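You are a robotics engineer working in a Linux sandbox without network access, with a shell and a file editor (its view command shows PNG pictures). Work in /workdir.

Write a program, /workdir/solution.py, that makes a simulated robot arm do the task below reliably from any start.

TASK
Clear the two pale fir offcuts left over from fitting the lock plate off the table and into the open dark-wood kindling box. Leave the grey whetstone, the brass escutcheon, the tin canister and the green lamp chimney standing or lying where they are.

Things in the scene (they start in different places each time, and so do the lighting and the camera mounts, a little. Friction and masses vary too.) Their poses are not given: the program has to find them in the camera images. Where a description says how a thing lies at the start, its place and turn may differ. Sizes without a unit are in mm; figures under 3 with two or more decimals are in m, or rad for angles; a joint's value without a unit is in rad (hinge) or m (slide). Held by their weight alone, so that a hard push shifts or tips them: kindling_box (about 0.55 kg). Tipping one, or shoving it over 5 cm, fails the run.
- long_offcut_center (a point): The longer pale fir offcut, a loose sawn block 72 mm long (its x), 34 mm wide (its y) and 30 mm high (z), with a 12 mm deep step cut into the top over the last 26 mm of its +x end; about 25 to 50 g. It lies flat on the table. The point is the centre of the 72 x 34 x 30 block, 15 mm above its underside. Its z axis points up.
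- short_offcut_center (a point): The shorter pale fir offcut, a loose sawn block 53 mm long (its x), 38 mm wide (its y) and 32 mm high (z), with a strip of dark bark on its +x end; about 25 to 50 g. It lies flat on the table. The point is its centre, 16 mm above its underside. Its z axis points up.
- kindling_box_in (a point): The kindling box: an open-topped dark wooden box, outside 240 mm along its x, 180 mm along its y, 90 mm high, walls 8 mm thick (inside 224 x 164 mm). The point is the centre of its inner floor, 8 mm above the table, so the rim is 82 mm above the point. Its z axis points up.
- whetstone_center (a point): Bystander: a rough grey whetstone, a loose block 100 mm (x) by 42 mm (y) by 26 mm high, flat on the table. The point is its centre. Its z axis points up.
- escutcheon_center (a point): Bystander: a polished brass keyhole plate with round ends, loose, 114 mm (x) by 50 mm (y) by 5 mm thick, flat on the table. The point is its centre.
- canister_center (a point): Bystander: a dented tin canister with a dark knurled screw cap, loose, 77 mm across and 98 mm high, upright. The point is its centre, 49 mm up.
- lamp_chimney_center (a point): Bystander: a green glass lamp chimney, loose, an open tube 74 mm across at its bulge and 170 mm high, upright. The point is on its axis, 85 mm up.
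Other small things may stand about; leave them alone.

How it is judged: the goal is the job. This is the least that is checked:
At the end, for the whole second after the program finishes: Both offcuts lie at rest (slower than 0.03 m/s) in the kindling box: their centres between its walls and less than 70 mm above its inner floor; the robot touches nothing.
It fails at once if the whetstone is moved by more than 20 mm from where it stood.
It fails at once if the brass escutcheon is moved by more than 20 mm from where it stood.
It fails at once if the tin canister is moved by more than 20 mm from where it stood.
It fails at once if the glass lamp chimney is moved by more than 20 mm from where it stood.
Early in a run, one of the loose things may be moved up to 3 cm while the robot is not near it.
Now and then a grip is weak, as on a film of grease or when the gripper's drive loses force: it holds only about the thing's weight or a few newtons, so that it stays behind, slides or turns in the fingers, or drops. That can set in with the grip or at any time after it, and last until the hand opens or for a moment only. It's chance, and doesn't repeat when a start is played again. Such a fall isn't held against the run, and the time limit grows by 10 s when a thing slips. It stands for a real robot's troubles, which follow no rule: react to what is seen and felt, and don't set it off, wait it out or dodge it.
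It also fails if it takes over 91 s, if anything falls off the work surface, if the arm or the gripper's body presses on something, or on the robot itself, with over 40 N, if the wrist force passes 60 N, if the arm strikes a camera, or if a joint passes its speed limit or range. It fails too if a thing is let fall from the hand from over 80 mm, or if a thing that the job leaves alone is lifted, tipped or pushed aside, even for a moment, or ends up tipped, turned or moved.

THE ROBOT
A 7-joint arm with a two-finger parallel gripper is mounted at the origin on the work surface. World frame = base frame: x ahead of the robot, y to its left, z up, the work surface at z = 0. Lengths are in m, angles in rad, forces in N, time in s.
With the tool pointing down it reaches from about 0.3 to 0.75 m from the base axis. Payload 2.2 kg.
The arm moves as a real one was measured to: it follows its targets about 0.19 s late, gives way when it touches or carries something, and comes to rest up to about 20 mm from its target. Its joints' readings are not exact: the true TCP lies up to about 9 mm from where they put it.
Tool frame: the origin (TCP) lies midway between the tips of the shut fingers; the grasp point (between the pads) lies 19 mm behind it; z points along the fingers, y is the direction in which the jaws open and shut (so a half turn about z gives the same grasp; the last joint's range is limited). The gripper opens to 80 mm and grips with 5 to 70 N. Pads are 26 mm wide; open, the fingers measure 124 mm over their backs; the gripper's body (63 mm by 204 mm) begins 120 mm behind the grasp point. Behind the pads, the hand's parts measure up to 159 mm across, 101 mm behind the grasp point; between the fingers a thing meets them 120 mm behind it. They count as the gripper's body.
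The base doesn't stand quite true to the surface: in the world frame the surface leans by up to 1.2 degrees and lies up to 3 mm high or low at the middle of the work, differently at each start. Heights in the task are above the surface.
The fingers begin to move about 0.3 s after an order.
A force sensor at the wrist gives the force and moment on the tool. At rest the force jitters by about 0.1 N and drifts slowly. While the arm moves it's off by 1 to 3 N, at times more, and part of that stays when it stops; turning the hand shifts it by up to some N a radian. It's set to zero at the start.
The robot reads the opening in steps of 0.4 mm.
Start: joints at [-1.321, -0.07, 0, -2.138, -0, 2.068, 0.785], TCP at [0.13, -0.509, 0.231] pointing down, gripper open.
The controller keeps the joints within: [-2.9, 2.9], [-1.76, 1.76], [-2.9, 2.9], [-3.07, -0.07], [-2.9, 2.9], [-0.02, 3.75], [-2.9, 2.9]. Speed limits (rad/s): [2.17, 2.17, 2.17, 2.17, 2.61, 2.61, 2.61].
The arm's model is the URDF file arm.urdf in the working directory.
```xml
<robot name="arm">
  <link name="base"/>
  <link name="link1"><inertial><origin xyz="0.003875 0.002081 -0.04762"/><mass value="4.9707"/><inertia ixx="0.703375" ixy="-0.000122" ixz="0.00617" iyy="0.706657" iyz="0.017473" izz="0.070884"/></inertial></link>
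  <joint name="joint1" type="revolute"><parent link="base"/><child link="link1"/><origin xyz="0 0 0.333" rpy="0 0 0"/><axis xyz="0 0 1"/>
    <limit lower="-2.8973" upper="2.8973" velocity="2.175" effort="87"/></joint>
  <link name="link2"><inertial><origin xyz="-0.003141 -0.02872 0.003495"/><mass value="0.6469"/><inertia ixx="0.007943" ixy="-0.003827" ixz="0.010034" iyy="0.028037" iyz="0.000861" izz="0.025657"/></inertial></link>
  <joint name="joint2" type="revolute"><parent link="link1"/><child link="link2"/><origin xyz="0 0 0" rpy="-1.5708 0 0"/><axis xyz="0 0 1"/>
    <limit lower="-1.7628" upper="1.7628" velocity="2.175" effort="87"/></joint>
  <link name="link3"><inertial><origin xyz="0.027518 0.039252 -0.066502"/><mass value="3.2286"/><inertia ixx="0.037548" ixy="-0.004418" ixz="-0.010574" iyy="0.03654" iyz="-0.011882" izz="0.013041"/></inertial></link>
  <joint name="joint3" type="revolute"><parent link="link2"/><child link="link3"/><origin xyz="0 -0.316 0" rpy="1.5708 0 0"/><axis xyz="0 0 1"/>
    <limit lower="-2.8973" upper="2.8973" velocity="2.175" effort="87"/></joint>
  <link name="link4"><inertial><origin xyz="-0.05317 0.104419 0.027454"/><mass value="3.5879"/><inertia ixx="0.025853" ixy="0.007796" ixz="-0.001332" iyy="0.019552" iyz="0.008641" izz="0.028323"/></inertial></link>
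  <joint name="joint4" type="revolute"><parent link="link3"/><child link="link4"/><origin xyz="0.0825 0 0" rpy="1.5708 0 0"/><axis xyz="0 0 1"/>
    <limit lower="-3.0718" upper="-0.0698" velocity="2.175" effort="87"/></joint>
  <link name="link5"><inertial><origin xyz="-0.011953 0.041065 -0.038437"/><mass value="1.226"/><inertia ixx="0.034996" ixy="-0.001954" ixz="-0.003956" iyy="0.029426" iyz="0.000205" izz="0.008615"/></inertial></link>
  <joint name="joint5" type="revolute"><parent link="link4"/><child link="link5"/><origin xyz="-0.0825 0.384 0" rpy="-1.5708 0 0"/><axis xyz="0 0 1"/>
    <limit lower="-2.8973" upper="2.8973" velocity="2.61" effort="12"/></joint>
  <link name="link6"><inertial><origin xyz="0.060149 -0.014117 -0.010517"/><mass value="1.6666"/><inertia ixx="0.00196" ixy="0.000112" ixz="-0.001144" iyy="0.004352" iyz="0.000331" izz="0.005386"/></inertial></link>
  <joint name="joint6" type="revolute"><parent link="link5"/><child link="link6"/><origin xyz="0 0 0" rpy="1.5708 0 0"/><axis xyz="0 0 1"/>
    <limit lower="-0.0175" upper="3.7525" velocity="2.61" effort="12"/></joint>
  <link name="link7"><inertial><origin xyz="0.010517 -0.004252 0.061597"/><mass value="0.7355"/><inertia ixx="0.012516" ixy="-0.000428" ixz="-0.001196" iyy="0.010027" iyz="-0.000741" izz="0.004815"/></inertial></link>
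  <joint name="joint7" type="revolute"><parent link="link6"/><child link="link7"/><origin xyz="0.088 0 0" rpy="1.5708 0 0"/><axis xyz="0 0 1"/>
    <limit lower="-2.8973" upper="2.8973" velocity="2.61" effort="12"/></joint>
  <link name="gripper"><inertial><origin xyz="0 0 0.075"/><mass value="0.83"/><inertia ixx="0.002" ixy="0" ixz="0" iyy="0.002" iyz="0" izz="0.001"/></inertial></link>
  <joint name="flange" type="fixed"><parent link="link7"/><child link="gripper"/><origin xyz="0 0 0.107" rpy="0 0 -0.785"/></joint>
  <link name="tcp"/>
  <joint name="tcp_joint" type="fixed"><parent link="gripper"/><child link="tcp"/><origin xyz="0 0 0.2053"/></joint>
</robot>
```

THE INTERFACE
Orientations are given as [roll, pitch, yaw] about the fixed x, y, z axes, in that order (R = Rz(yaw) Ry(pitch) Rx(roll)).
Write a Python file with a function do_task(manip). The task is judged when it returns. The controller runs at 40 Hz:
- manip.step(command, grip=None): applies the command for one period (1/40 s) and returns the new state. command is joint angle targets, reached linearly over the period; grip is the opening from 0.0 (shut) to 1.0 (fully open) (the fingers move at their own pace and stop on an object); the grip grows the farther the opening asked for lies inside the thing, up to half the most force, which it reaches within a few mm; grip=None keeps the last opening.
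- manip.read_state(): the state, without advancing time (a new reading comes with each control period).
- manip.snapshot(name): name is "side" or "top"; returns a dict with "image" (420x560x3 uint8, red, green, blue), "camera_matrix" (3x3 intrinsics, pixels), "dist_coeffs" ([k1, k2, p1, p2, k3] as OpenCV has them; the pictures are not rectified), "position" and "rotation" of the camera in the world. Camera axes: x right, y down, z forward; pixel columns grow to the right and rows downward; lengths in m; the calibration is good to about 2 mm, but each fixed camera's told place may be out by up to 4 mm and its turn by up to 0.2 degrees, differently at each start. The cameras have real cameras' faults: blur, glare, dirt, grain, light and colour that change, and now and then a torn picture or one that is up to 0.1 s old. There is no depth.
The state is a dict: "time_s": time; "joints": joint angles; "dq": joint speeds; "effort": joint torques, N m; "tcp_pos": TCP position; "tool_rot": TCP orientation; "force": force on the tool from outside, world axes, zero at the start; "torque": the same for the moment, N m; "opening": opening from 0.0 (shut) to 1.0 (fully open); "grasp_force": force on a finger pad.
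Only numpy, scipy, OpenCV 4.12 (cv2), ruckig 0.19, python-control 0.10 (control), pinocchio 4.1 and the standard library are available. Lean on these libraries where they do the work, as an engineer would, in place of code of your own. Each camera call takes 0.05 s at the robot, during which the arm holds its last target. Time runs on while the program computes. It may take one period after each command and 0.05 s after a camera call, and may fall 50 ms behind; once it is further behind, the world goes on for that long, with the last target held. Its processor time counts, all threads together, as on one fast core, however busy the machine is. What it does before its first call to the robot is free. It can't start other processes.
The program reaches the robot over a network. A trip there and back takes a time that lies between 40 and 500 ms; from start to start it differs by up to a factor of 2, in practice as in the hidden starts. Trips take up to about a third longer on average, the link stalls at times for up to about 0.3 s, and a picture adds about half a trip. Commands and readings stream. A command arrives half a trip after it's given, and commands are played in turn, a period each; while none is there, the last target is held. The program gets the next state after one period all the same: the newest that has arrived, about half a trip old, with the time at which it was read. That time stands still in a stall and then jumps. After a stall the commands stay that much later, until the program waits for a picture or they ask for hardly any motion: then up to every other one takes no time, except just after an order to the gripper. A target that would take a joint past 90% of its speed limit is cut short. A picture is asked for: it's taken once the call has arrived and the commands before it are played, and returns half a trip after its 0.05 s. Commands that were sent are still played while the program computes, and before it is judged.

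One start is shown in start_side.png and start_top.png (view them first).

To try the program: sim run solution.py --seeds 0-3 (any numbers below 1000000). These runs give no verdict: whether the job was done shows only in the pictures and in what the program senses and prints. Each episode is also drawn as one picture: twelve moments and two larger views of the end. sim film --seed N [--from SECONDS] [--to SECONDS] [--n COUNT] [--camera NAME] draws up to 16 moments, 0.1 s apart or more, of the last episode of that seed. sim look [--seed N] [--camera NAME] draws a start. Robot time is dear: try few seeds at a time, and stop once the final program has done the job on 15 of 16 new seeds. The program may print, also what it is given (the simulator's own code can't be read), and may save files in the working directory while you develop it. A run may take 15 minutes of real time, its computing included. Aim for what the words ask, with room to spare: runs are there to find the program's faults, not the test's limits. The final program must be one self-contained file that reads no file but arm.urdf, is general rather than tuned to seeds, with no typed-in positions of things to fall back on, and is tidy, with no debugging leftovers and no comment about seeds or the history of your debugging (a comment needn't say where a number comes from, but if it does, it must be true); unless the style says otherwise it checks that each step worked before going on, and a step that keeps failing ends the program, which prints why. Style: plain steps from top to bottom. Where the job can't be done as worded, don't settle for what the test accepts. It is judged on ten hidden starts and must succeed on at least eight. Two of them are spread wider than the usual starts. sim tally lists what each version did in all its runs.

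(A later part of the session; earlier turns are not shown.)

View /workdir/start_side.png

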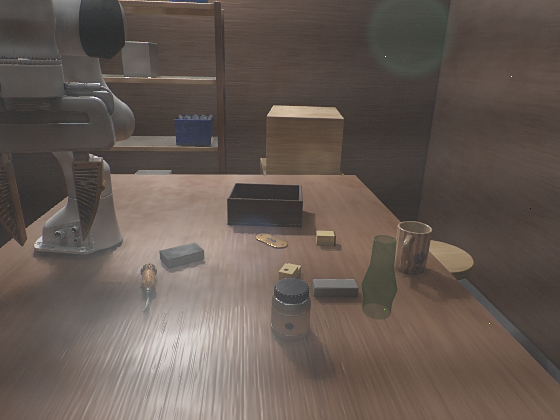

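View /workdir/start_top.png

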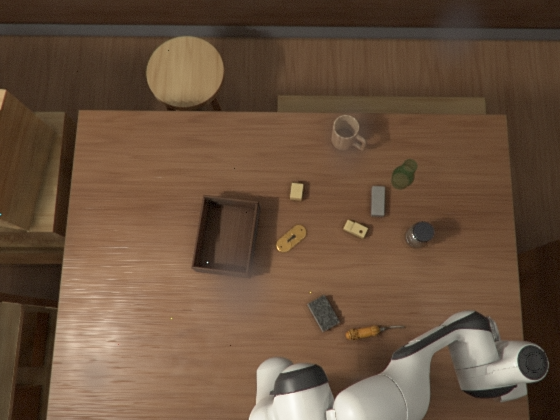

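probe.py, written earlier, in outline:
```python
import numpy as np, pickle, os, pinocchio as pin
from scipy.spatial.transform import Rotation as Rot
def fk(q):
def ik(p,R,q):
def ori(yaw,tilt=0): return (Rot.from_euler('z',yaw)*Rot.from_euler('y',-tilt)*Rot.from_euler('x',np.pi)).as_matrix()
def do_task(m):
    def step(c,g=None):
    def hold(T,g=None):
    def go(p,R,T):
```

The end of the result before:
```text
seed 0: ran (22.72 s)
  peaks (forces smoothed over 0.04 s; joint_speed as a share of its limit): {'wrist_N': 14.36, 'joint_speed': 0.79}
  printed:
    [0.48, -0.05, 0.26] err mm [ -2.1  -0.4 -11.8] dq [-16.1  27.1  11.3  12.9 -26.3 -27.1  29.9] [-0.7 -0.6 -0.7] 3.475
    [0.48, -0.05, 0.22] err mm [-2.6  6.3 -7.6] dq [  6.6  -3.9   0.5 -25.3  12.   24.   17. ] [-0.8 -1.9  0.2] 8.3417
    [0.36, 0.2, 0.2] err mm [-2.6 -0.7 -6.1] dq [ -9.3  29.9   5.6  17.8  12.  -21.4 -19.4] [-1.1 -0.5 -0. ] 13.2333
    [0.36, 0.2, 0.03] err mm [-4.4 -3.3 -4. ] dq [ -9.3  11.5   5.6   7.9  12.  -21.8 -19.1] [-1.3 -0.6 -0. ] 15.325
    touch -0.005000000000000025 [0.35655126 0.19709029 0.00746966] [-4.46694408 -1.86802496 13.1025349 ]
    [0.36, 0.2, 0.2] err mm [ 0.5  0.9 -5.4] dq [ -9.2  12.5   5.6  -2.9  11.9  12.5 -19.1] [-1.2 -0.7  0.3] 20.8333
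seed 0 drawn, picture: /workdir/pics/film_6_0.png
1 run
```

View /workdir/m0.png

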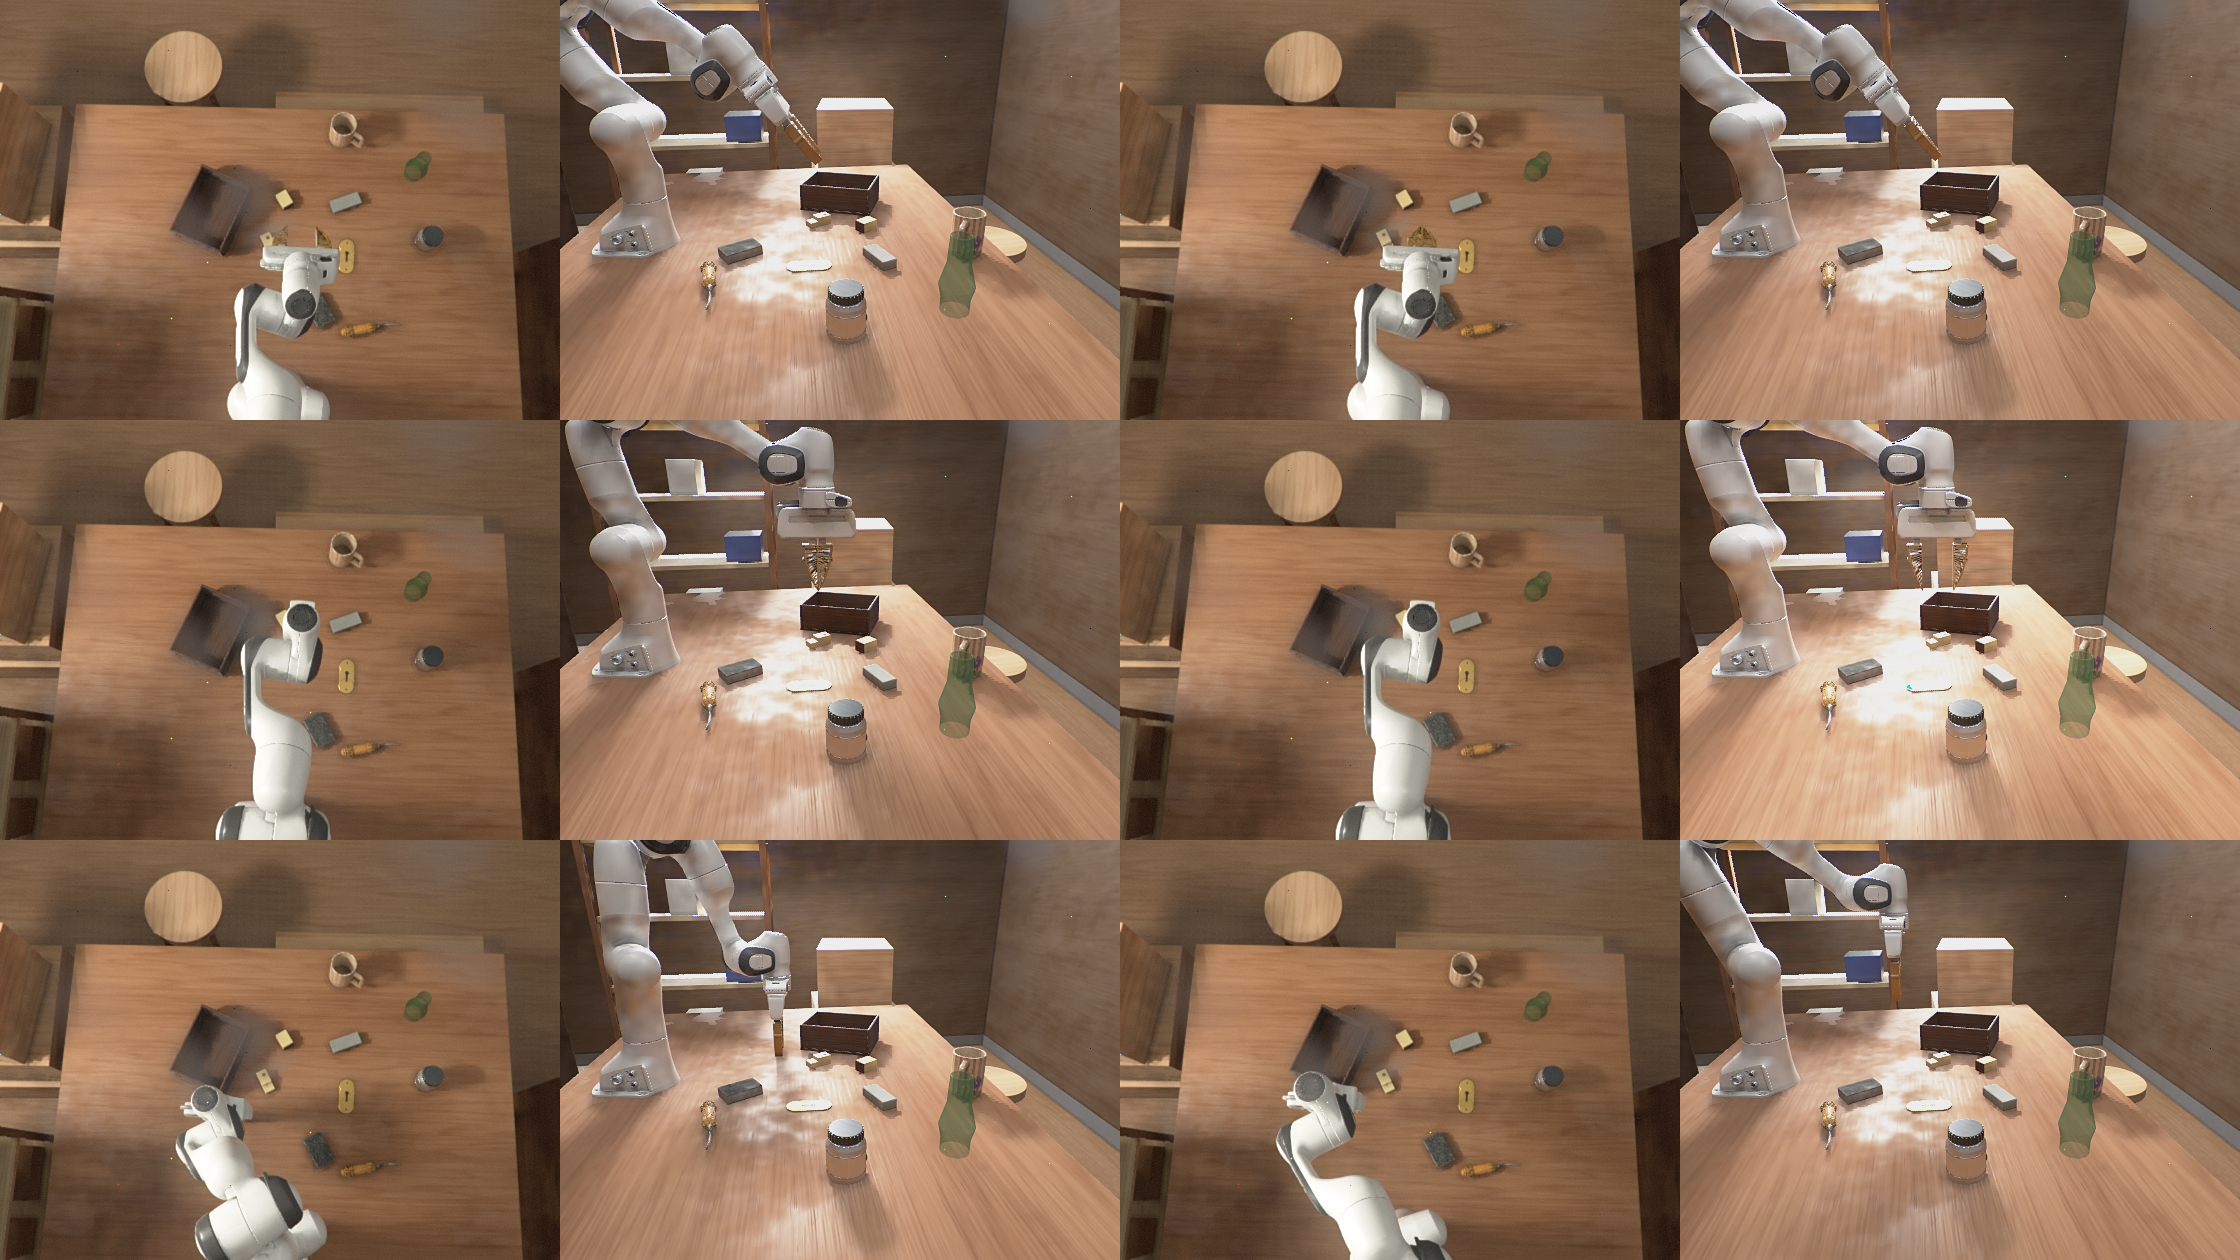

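```bash
cd /workdir; cat > a1.py <<'E'
import cv2,numpy as np,pickle
from probe import *
log,pics=pickle.load(open('data/probe.pkl','rb'))
def proj(p,P):
    R=Rot.from_euler('xyz',p['rotation']).as_matrix()
    return cv2.projectPoints(np.array(P,float),cv2.Rodrigues(R.T)[0],-R.T@p['position'],p['camera_matrix'],p['dist_coeffs'])[0][:,0]
T=[]
for k in (2,4,3,5,7,9,13,1):
    tag,n,p,s=pics[k]; a,R=fk(s['joints']); o=s['opening']*.04
    pts=[(0,o,0),(0,-o,0),(0,o+.022,-.038),(0,-o-.022,-.038),(0,o+.0395,-.12),(0,-o-.0395,-.12)]+[(x,y,-.139) for x in(-.0315,.0315) for y in (-.102,.102)]
    uv=proj(p,[a+R@np.array(x) for x in pts]); c=proj(p,[a-R[:,2]*.07])[0].astype(int)
    S=5 if k!=1 else 2; h=250//S
    im=cv2.warpAffine(p['image'][:,:,::-1],np.array([[S,0,-S*(c[0]-h)],[0,S,-S*(c[1]-h)]],float),(500,500),flags=cv2.INTER_CUBIC)
    for u in uv: cv2.circle(im,tuple(((u-c+h)*S).astype(int)),3,(0,255,0),-1)
    T.append(im)
cv2.imwrite('m0.png',np.vstack([np.hstack(T[:4]),np.hstack(T[4:])]))
for i in range(0,len(log),6):
    c,g,s=log[i]; print(i,round(s['time_s'],2),((s['joints']-c)*1e3).round(0),(fk(c)[0]*1e3).round(0),(s['tcp_pos']*1e3).round(1),s['force'].round(1),g,round(s['opening'],2),round(s['grasp_force'],1))
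E
python a1.py
```

View /workdir/m0.png

```text
0 0.48 [ 0.  0. -0. -0.  0.  0. -0.] [ 129. -507.  227.] [ 129.3 -506.8  226.7] [ 0.1 -0.2 -0.3] None 1.0 0.0
6 0.65 [-4.  2. -0.  2. -1. -3.  1.] [ 131. -506.  227.] [ 129.3 -506.8  226.7] [-0.   0.   0.1] None 1.0 0.0
12 0.77 [-26.  13.  -0.  16.  -7. -19.   8.] [ 144. -503.  227.] [ 129.2 -506.5  226.1] [-0.4 -0.1  0.4] None 1.0 0.0
18 0.95 [-78.  41.  -0.  47. -20. -57.  24.] [ 173. -494.  228.] [ 129.3 -505.   223.3] [-0.5 -0.6 -0.2] None 1.0 0.0
24 1.09 [-152.   83.   -0.  101.  -42. -119.   50.] [ 218. -475.  230.] [ 134.9 -502.8  222.4] [-1.2  0.   0.1] None 1.0 0.0
30 1.26 [-222.  136.   -0.  164.  -69. -178.   81.] [ 276. -444.  233.] [ 160.1 -498.9  220.8] [-1.8 -0.7 -0.2] None 1.0 0.0
36 1.38 [-306.  191.    1.  231.  -93. -242.  111.] [ 337. -397.  237.] [ 193.  -490.6  220.1] [-1.1  0.4 -1.2] None 1.0 0.0
42 1.56 [-333.  220.    6.  266. -101. -267.  129.] [ 393. -336.  241.] [ 263.9 -460.6  222.1] [-1.2 -0.1  0.1] None 1.0 0.0
48 1.7 [-369.  245.   10.  298. -112. -297.  147.] [ 436. -268.  246.] [ 323.9 -421.8  225.7] [ 0.  -0.8 -0.3] None 1.0 0.0
54 1.85 [-369.  252.   13.  304. -114. -300.  153.] [ 463. -201.  251.] [ 385.6 -364.8  230.3] [ 1.3 -0.9 -0.9] None 1.0 0.0
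60 1.98 [-358.  250.   16.  299. -113. -293.  155.] [ 477. -143.  255.] [ 431.  -303.8  234.6] [ 0.4 -0.7 -0. ] None 1.0 0.0
66 2.14 [-298.  219.   17.  255.  -99. -248.  139.] [481. -99. 257.] [ 467.  -228.7  239.2] [-0.8  1.5  0.1] None 1.0 0.0
72 2.27 [-251.  191.   17.  217.  -87. -212.  124.] [481. -70. 259.] [ 481.7 -174.6  242.2] [-0.3  1.3  0.4] None 1.0 0.0
78 2.44 [-156.  134.   16.  141.  -63. -138.   92.] [480. -55. 260.] [ 487.8 -113.8  245. ] [-0.8  1.6 -1.6] None 1.0 0.0
84 2.61 [-80.  85.  16.  78. -43. -79.  64.] [480. -50. 260.] [485.5 -75.6 246.5] [-1.2  0.1 -1.1] None 1.0 0.0
90 2.75 [-38.  54.  16.  40. -32. -46.  48.] [480. -50. 260.] [482.  -57.5 247.1] [-1.   0.7 -1.5] None 1.0 0.0
96 2.89 [-19.  36.  15.  21. -27. -31.  39.] [480. -50. 260.] [479.4 -50.3 247.6] [-1.2 -0.7 -0.6] None 1.0 0.0
102 3.06 [-16.  28.  13.  13. -26. -28.  33.] [480. -50. 260.] [478.  -49.8 248. ] [-1.  -0.7 -0.7] None 1.0 0.0
108 3.19 [-16.  27.  12.  13. -26. -27.  31.] [480. -50. 260.] [477.9 -50.3 248.1] [-0.8 -0.8 -1. ] None 1.0 0.0
114 3.33 [-16.  27.  11.  13. -26. -27.  30.] [480. -50. 260.] [477.9 -50.4 248.1] [-0.8 -0.6 -0.8] None 1.0 0.0
120 4.04 [-16.  27.  11.  13. -26. -27.  30.] [480. -50. 260.] [477.9 -50.4 248.1] [-0.7 -0.5 -0.8] 0.0 1.0 0.0
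126 4.2 [-16.  27.  11.  13. -26. -27.  30.] [480. -50. 260.] [477.9 -50.4 248.2] [-0.9 -0.5 -0.7] 0.0 1.0 0.0
132 4.31 [-16.  27.  11.  13. -26. -27.  30.] [480. -50. 260.] [477.9 -50.4 248.2] [-0.8 -0.6 -1. ] 0.0 1.0 0.0
138 4.49 [-16.  27.  11.  13. -26. -27.  30.] [480. -50. 260.] [477.9 -50.4 248.1] [-1.  -0.5 -1. ] 0.0 0.98 0.0
144 4.63 [-16.  27.  11.  13. -26. -27.  30.] [480. -50. 260.] [477.9 -50.4 248.2] [-0.8 -0.4 -0.7] 0.0 0.82 0.0
150 4.78 [-16.  27.  11.  13. -26. -27.  30.] [480. -50. 260.] [477.9 -50.4 248.2] [-0.9 -0.5 -1. ] 0.0 0.64 0.0
156 4.94 [-16.  27.  11.  13. -26. -27.  30.] [480. -50. 260.] [477.9 -50.4 248.2] [-0.8 -0.6 -0.6] 0.0 0.44 0.0
162 5.09 [-16.  27.  11.  13. -26. -27.  30.] [480. -50. 260.] [477.9 -50.4 248.1] [-0.8 -0.5 -0.8] 0.0 0.26 0.0
168 5.76 [-16.  27.  11.  13. -26. -27.  30.] [480. -50. 260.] [477.9 -50.4 248.2] [-0.8 -0.6 -0.8] None 0.0 0.0
174 5.92 [-16.  25.  11.  10. -25. -23.  37.] [480. -50. 260.] [477.9 -50.4 248.2] [-0.7 -0.5 -0.7] None 0.0 0.0
180 6.08 [-15.  10.  11. -11. -14.   5.  77.] [482. -47. 258.] [477.9 -50.4 248.2] [-0.9 -0.7 -0.6] None 0.0 0.0
186 6.22 [-14. -24.  12. -56.   8.  65. 162.] [486. -42. 254.] [477.9 -50.4 248.2] [-1.  -1.  -0.6] None 0.0 0.0
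192 6.37 [ -10.  -76.   12. -126.   43.  157.  268.] [490. -36. 249.] [477.7 -49.4 247.8] [-1.3 -1.2 -0.7] None 0.0 0.0
198 6.51 [  -5. -138.   12. -202.   86.  239.  372.] [494. -31. 241.] [476.  -44.3 244.8] [-2.9 -1.4 -1.2] None 0.0 0.0
204 6.67 [  -1. -186.   13. -252.  110.  287.  446.] [494. -29. 234.] [476.6 -36.5 241.6] [-0.6 -1.5 -0.8] None 0.0 0.0
210 6.78 [   2. -227.   13. -301.  133.  345.  536.] [492. -32. 228.] [477.9 -31.2 238.7] [-1.7 -1.6 -0.8] None 0.0 0.0
216 6.96 [   5. -215.   13. -281.  120.  313.  488.] [488. -37. 223.] [479.1 -24.7 231.9] [-1.7 -1.5  0. ] None 0.0 0.0
222 7.11 [   7. -190.   11. -250.  105.  275.  425.] [484. -43. 221.] [478.6 -24.4 225.9] [-1.3 -0.8  0.2] None 0.0 0.0
228 7.28 [   8. -139.    6. -188.   76.  201.  304.] [481. -48. 220.] [477.1 -28.8 220. ] [-1.  -2.  -0.7] None 0.0 0.0
234 7.42 [   8.  -89.    3. -128.   50.  131.  191.] [480. -50. 220.] [475.9 -34.5 216.1] [-1.3 -1.5 -0. ] None 0.0 0.0
240 7.57 [  8. -46.   1. -76.  29.  74.  99.] [480. -50. 220.] [475.5 -39.3 213.7] [-0.4 -1.9 -0.5] None 0.0 0.0
246 7.72 [  7. -17.   1. -42.  17.  39.  42.] [480. -50. 220.] [476.3 -42.5 212.3] [-1.  -2.  -0.4] None 0.0 0.0
252 7.87 [  7.  -6.   1. -30.  13.  29.  24.] [480. -50. 220.] [477.2 -43.4 211.9] [-0.5 -2.1 -0. ] None 0.0 0.0
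258 7.99 [  7.  -4.   1. -26.  12.  26.  19.] [480. -50. 220.] [477.4 -43.6 212.1] [-0.8 -2.3 -0.2] None 0.0 0.0
264 8.17 [  7.  -4.   1. -25.  12.  24.  17.] [480. -50. 220.] [477.4 -43.7 212.4] [-0.8 -2.1 -0. ] None 0.0 0.0
270 8.3 [  7.  -4.   1. -25.  12.  24.  17.] [480. -50. 220.] [477.4 -43.7 212.5] [-0.5 -2.1 -0.2] None 0.0 0.0
276 9.04 [  7.  -4.   1. -25.  12.  24.  17.] [480. -50. 220.] [477.4 -43.7 212.5] [-0.7 -2.   0. ] 1.0 0.0 0.0
282 9.2 [  7.  -4.   1. -25.  12.  24.  17.] [480. -50. 220.] [477.4 -43.7 212.4] [-0.7 -2.1 -0.1] 1.0 0.0 0.0
288 9.36 [  7.  -4.   1. -25.  12.  24.  17.] [480. -50. 220.] [477.4 -43.7 212.4] [-0.8 -2.  -0.1] 1.0 0.0 0.0
294 9.45 [  7.  -4.   1. -25.  12.  24.  17.] [480. -50. 220.] [477.4 -43.7 212.4] [-0.7 -2.1 -0.1] 1.0 0.07 0.0
300 9.65 [  7.  -4.   1. -25.  12.  24.  17.] [480. -50. 220.] [477.4 -43.7 212.4] [-0.8 -2.3  0.1] 1.0 0.3 0.0
306 9.8 [  7.  -4.   1. -25.  12.  24.  17.] [480. -50. 220.] [477.4 -43.7 212.5] [-0.7 -1.9 -0.2] 1.0 0.49 0.0
312 9.93 [  7.  -4.   1. -25.  12.  24.  17.] [480. -50. 220.] [477.4 -43.7 212.4] [-0.4 -2.1 -0.2] 1.0 0.65 0.0
318 10.09 [  7.  -4.   1. -25.  12.  24.  17.] [480. -50. 220.] [477.4 -43.7 212.4] [-0.8 -2.2  0.1] 1.0 0.85 0.0
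324 10.76 [  6.  -4.   1. -25.  12.  24.  13.] [480. -50. 220.] [477.4 -43.7 212.4] [-0.8 -2.3 -0. ] None 1.0 0.0
330 10.92 [ -7.   0.   1. -20.  12.  23. -32.] [479. -43. 220.] [477.4 -43.7 212.4] [-0.7 -2.1 -0. ] None 1.0 0.0
336 11.06 [ -42.   12.    1.   -6.   12.   20. -156.] [476. -26. 219.] [477.3 -43.7 212.4] [-0.6 -2.4 -0.1] None 1.0 0.0
342 11.18 [-101.   31.    1.   18.   12.   14. -361.] [470.   2. 217.] [477.1 -43.5 212.4] [-1.  -2.4 -0.4] None 1.0 0.0
348 11.36 [-164.   57.    1.   50.   12.    6. -569.] [459.  39. 215.] [477.  -35.2 212.2] [-1.1 -3.6  0. ] None 1.0 0.0
354 11.51 [-212.   87.    1.   86.   12.   -4. -740.] [443.  79. 212.] [476.7 -13.5 211.1] [-0.4 -3.2 -1.2] None 1.0 0.0
360 11.66 [-234.  112.    1.  111.   12.  -11. -835.] [423. 119. 209.] [471.   21.7 207.5] [-0.2 -3.5  1. ] None 1.0 0.0
366 11.81 [-231.  122.    3.  120.   12.  -19. -850.] [401. 152. 206.] [457.5  63.9 204.3] [-1.5 -2.3  0.5] None 1.0 0.0
372 11.96 [-204.  116.    5.  115.   12.  -24. -795.] [382. 176. 203.] [437.4 106.1 202. ] [ 0.3 -1.6 -0.6] None 1.0 0.0
378 12.11 [-158.  100.    6.   97.   12.  -28. -655.] [368. 191. 201.] [413.7 142.5 199.8] [-1.1 -1.1 -0.2] None 1.0 0.0
384 12.27 [ -99.   77.    6.   71.   12.  -30. -415.] [362. 198. 200.] [389.5 171.2 197.4] [-1.9  0.1 -0.3] None 1.0 0.0
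390 12.38 [ -59.   60.    6.   52.   12.  -29. -250.] [360. 200. 200.] [375.1 185.6 196. ] [-2.2  0.5 -0.5] None 1.0 0.0
396 12.56 [-19.  40.   6.  30.  12. -25. -89.] [360. 200. 200.] [361.8 197.2 194.5] [-1.8  0.6 -0.1] None 1.0 0.0
402 12.71 [ -9.  32.   6.  21.  12. -23. -37.] [360. 200. 200.] [357.9 199.5 194. ] [-1.6 -0.7  0.2] None 1.0 0.0
408 12.86 [ -9.  30.   6.  18.  12. -22. -24.] [360. 200. 200.] [357.4 199.3 193.9] [-1.4 -0.5 -0.2] None 1.0 0.0
414 12.99 [ -9.  30.   6.  18.  12. -22. -21.] [360. 200. 200.] [357.4 199.3 193.9] [-1.2 -0.7  0.3] None 1.0 0.0
420 13.15 [ -9.  30.   6.  18.  12. -21. -20.] [360. 200. 200.] [357.4 199.3 193.9] [-1.  -0.8  0. ] None 1.0 0.0
426 13.31 [ -9.  30.   6.  18.  12. -22. -19.] [360. 200. 200.] [357.4 199.3 193.9] [-1.1 -0.6  0. ] None 1.0 0.0
432 13.45 [ -9.  19.   6.  22.  12. -37. -19.] [361. 201. 195.] [357.4 199.3 193.9] [-1.3 -0.6  0.1] None 1.0 0.0
438 13.6 [ -9. -19.   6.  37.  12. -90. -19.] [364. 202. 177.] [357.4 199.3 193.9] [-1.3 -0.7  0.1] None 1.0 0.0
444 13.74 [  -9.  -83.    6.   60.   12. -174.  -19.] [368. 205. 147.] [357.8 199.5 192.9] [-1.2 -0.6  0.5] None 1.0 0.0
450 13.91 [  -9. -157.    6.   73.   12. -250.  -19.] [370. 205. 110.] [359.1 200.1 184.9] [-1.8 -1.   1.2] None 1.0 0.0
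456 14.06 [  -9. -200.    6.   75.   12. -287.  -19.] [367. 204.  74.] [361.8 201.3 163.6] [-1.3  0.4  1.4] None 1.0 0.0
462 14.21 [  -9. -193.    6.   65.   12. -269.  -19.] [364. 202.  47.] [363.9 202.2 129.7] [-0.6 -0.5  0.7] None 1.0 0.0
468 14.36 [  -9. -142.    6.   46.   12. -203.  -19.] [361. 200.  33.] [363.  201.3  91.3] [-1.3 -0.9 -0.5] None 1.0 0.0
474 14.51 [  -9.  -71.    6.   25.   12. -117.  -19.] [360. 200.  30.] [359.5 199.1  58. ] [-1.1 -0.3  0.3] None 1.0 0.0
480 14.67 [ -9. -14.   6.  11.  12. -51. -19.] [360. 200.  30.] [355.9 197.   35.1] [-1.6 -0.9 -0.7] None 1.0 0.0
486 14.79 [ -9.   7.   6.   8.  12. -29. -19.] [360. 200.  30.] [354.9 196.3  27.3] [-1.4 -0.8 -0.5] None 1.0 0.0
492 14.94 [ -9.  12.   6.   8.  12. -23. -19.] [360. 200.  30.] [355.3 196.6  25.9] [-1.4 -0.9  0.1] None 1.0 0.0
498 15.1 [ -9.  12.   6.   8.  12. -22. -19.] [360. 200.  30.] [355.6 196.7  26. ] [-1.1 -0.4  0.1] None 1.0 0.0
504 15.26 [ -9.  12.   6.   8.  12. -22. -19.] [360. 200.  30.] [355.6 196.7  26.1] [-1.4 -0.6  0.1] None 1.0 0.0
510 15.97 [ -9.   7.   6.   8.  12. -26. -19.] [360. 200.  28.] [355.6 196.8  26.1] [-1.5 -0.4  0.1] None 1.0 0.0
516 16.14 [ -9.  -2.   6.   8.  12. -36. -19.] [360. 200.  26.] [355.6 196.8  26.1] [-1.2 -0.6  0.1] None 1.0 0.0
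522 16.3 [ -9. -11.   6.   8.  12. -44. -19.] [360. 200.  22.] [355.9 196.9  26.1] [-1.2 -0.9 -0.1] None 1.0 0.0
528 16.4 [ -9. -20.   6.   8.  12. -51. -19.] [360. 200.  19.] [356.3 197.1  25.9] [-1.7 -0.8  0.2] None 1.0 0.0
534 16.57 [ -9. -22.   6.   7.  12. -51. -19.] [360. 200.  17.] [356.4 197.1  23.4] [-1.5 -0.6  0. ] None 1.0 0.0
540 16.73 [ -9. -22.   6.   7.  12. -51. -19.] [360. 200.  14.] [356.2 197.   20.4] [-1.3 -0.2  0.1] None 1.0 0.0
546 16.9 [ -9. -22.   6.   6.  12. -51. -19.] [360. 200.  10.] [356.2 197.   17.4] [-0.8 -0.5  0.1] None 1.0 0.0
552 17.04 [ -9. -23.   6.   6.  12. -52. -19.] [360. 200.   8.] [356.2 197.   14.6] [-1.5 -1.   0.5] None 1.0 0.0
558 17.18 [ -9. -25.   6.   6.  12. -52. -19.] [360. 200.   5.] [356.2 196.9  11.9] [-1.3 -0.5  0.2] None 1.0 0.0
564 17.32 [ -9. -25.   6.   5.  12. -53. -19.] [360. 200.   2.] [356.1 196.9   9. ] [-1.4 -0.7  0.5] None 1.0 0.4
570 17.48 [ -9. -32.   6.   5.  12. -58. -19.] [360. 200.  -2.] [356.4 197.    8.2] [-3.4 -1.3  6.2] None 1.0 3.1
576 17.63 [ -9. -42.   6.   3.  12. -65. -19.] [360. 200.  -5.] [356.4 197.    8.1] [-3.8 -1.7  7.1] None 1.0 3.7
582 17.77 [ -9. -44.   6.   1.  12. -63. -19.] [360. 200.  -5.] [356.5 197.    7.9] [-4.8 -2.1  9.4] None 1.0 4.8
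588 17.94 [ -9. -44.   6.  -1.  12. -58. -19.] [360. 200.  -5.] [356.5 197.1   7.6] [-5.5 -2.5 12.4] None 1.0 6.2
594 18.08 [ -9. -44.   6.  -2.  12. -56. -19.] [360. 200.  -5.] [356.5 197.1   7.5] [-5.7 -2.8 13.3] None 1.0 6.8
600 18.24 [ -9. -44.   6.  -2.  12. -56. -19.] [360. 200.  -5.] [356.5 197.1   7.5] [-5.7 -2.8 13.3] None 1.0 6.8
606 18.94 [ -9. -41.   6.  -3.  12. -53. -19.] [360. 200.  -4.] [356.5 197.1   7.5] [-5.7 -3.  13.7] None 1.0 6.8
612 19.1 [ -9. -11.   6. -12.  12. -13. -19.] [363. 202.   8.] [356.5 197.1   7.5] [-5.6 -2.7 13.5] None 1.0 6.8
618 19.21 [ -9.  63.   6. -34.  12.  82. -19.] [369. 205.  38.] [356.5 197.1   7.5] [-5.8 -2.8 13.3] None 1.0 6.8
624 19.4 [ -9. 166.   6. -65.  12. 220. -19.] [374. 208.  82.] [357.7 197.8   8.9] [-2.6 -1.6 -0.1] None 1.0 0.5
630 19.52 [ -9. 269.   6. -81.  12. 336. -19.] [372. 207. 131.] [362.4 200.4  16.5] [-1.7 -1.4 -1.8] None 1.0 0.0
636 19.71 [ -9. 282.   6. -55.  12. 316. -19.] [367. 204. 172.] [373.1 206.8  56.3] [-1.2 -0.7 -1.3] None 1.0 0.0
642 19.84 [ -9. 243.   6. -36.  12. 262. -19.] [361. 201. 195.] [377.6 209.6  98.6] [-1.6 -1.2 -1. ] None 1.0 0.0
648 20.01 [ -9. 142.   6. -14.  12. 144. -19.] [360. 200. 200.] [373.7 207.9 146.9] [-1.  -0.4  0. ] None 1.0 0.0
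654 20.15 [ -9.  65.   6.  -4.  12.  62. -19.] [360. 200. 200.] [367.1 204.4 176.7] [-1.1 -1.6  1.7] None 1.0 0.0
660 20.28 [ -9.  23.   6.  -3.  12.  24. -19.] [360. 200. 200.] [362.5 202.  191.2] [-1.8 -1.2  1.3] None 1.0 0.0
666 20.45 [ -9.  13.   6.  -3.  12.  14. -19.] [360. 200. 200.] [360.9 201.2 194.8] [-1.3 -0.6 -0.2] None 1.0 0.0
672 20.6 [ -9.  13.   6.  -3.  12.  13. -19.] [360. 200. 200.] [360.6 201.  194.7] [-1.  -0.7 -0. ] None 1.0 0.0
678 20.76 [ -9.  13.   6.  -3.  12.  13. -19.] [360. 200. 200.] [360.5 200.9 194.6] [-0.9 -0.7 -0.1] None 1.0 0.0
```

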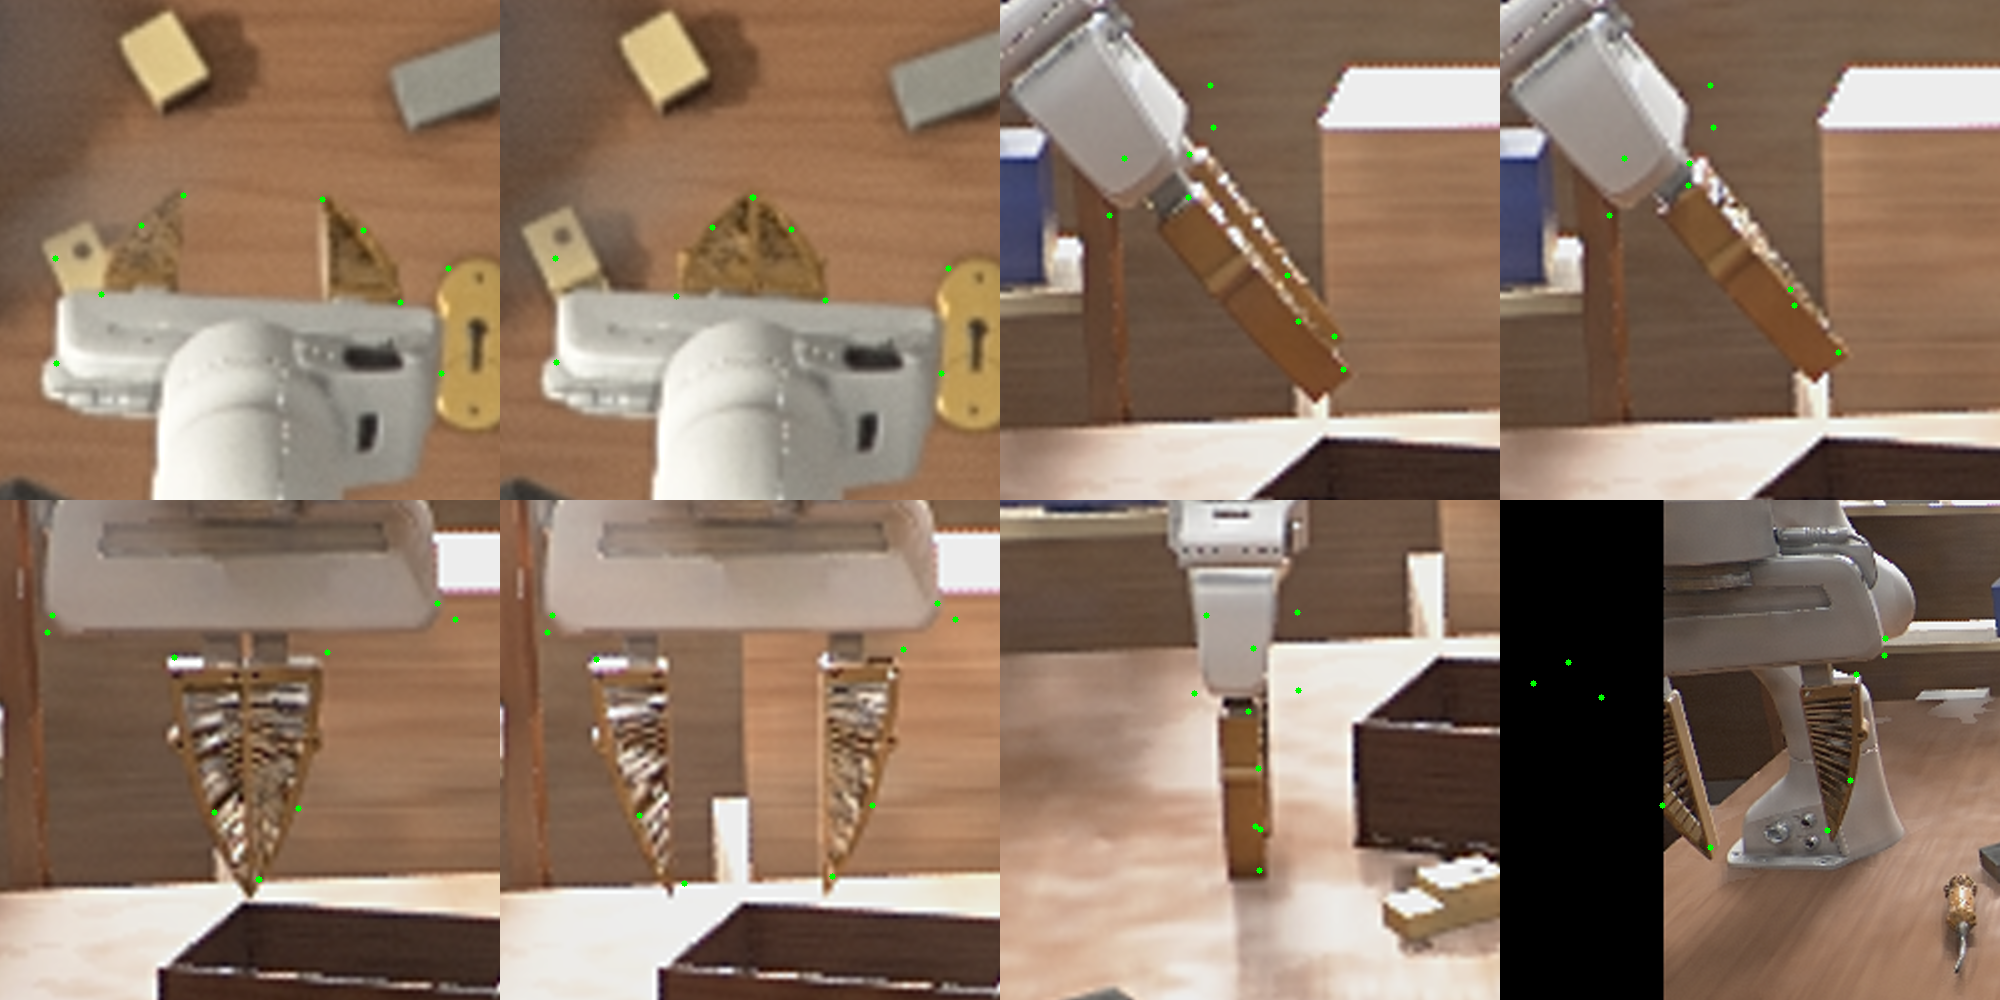

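```bash
cd /workdir; time (for s in $(seq 24 119); do p=$(sim look --seed $s --camera top | awk '{print $2}'); mv $p data/look_top_$s.png; done)
cat > a2.py <<'E'
import cv2,numpy as np
ims=[cv2.imread(f'data/look_top_{s}.png') for s in range(120)]
cv2.imwrite('m0.png',np.vstack([np.hstack([cv2.resize(im[100:360,110:480],None,fx=.55,fy=.55,interpolation=cv2.INTER_AREA) for im in ims[24+i*10:34+i*10]]) for i in range(9)]))
rows=[]
for s in (0,9,11,13,17,22,14):
    im=cv2.GaussianBlur(ims[s],(0,0),0.7); bg=cv2.resize(cv2.medianBlur(cv2.resize(im,None,fx=.25,fy=.25,interpolation=cv2.INTER_AREA),21),(560,420))
    L=np.log((im+8.)/(bg+8.))[130:340,130:480]; b,g,r=L.transpose(2,0,1)
    f=lambda a,k:cv2.cvtColor(np.clip(128+a*k,0,255).astype('u1'),cv2.COLOR_GRAY2BGR)
    rows.append(np.hstack([ims[s][130:340,130:480],f(g,150),f(g-r,300),f(b-g,300),f(b-r,200)]))
cv2.imwrite('m1.png',np.vstack(rows))
E
python a2.py
```

View /workdir/m0.png

View /workdir/m1.png

```text

real	7m53.308s
user	0m4.723s
sys	0m1.586s
```

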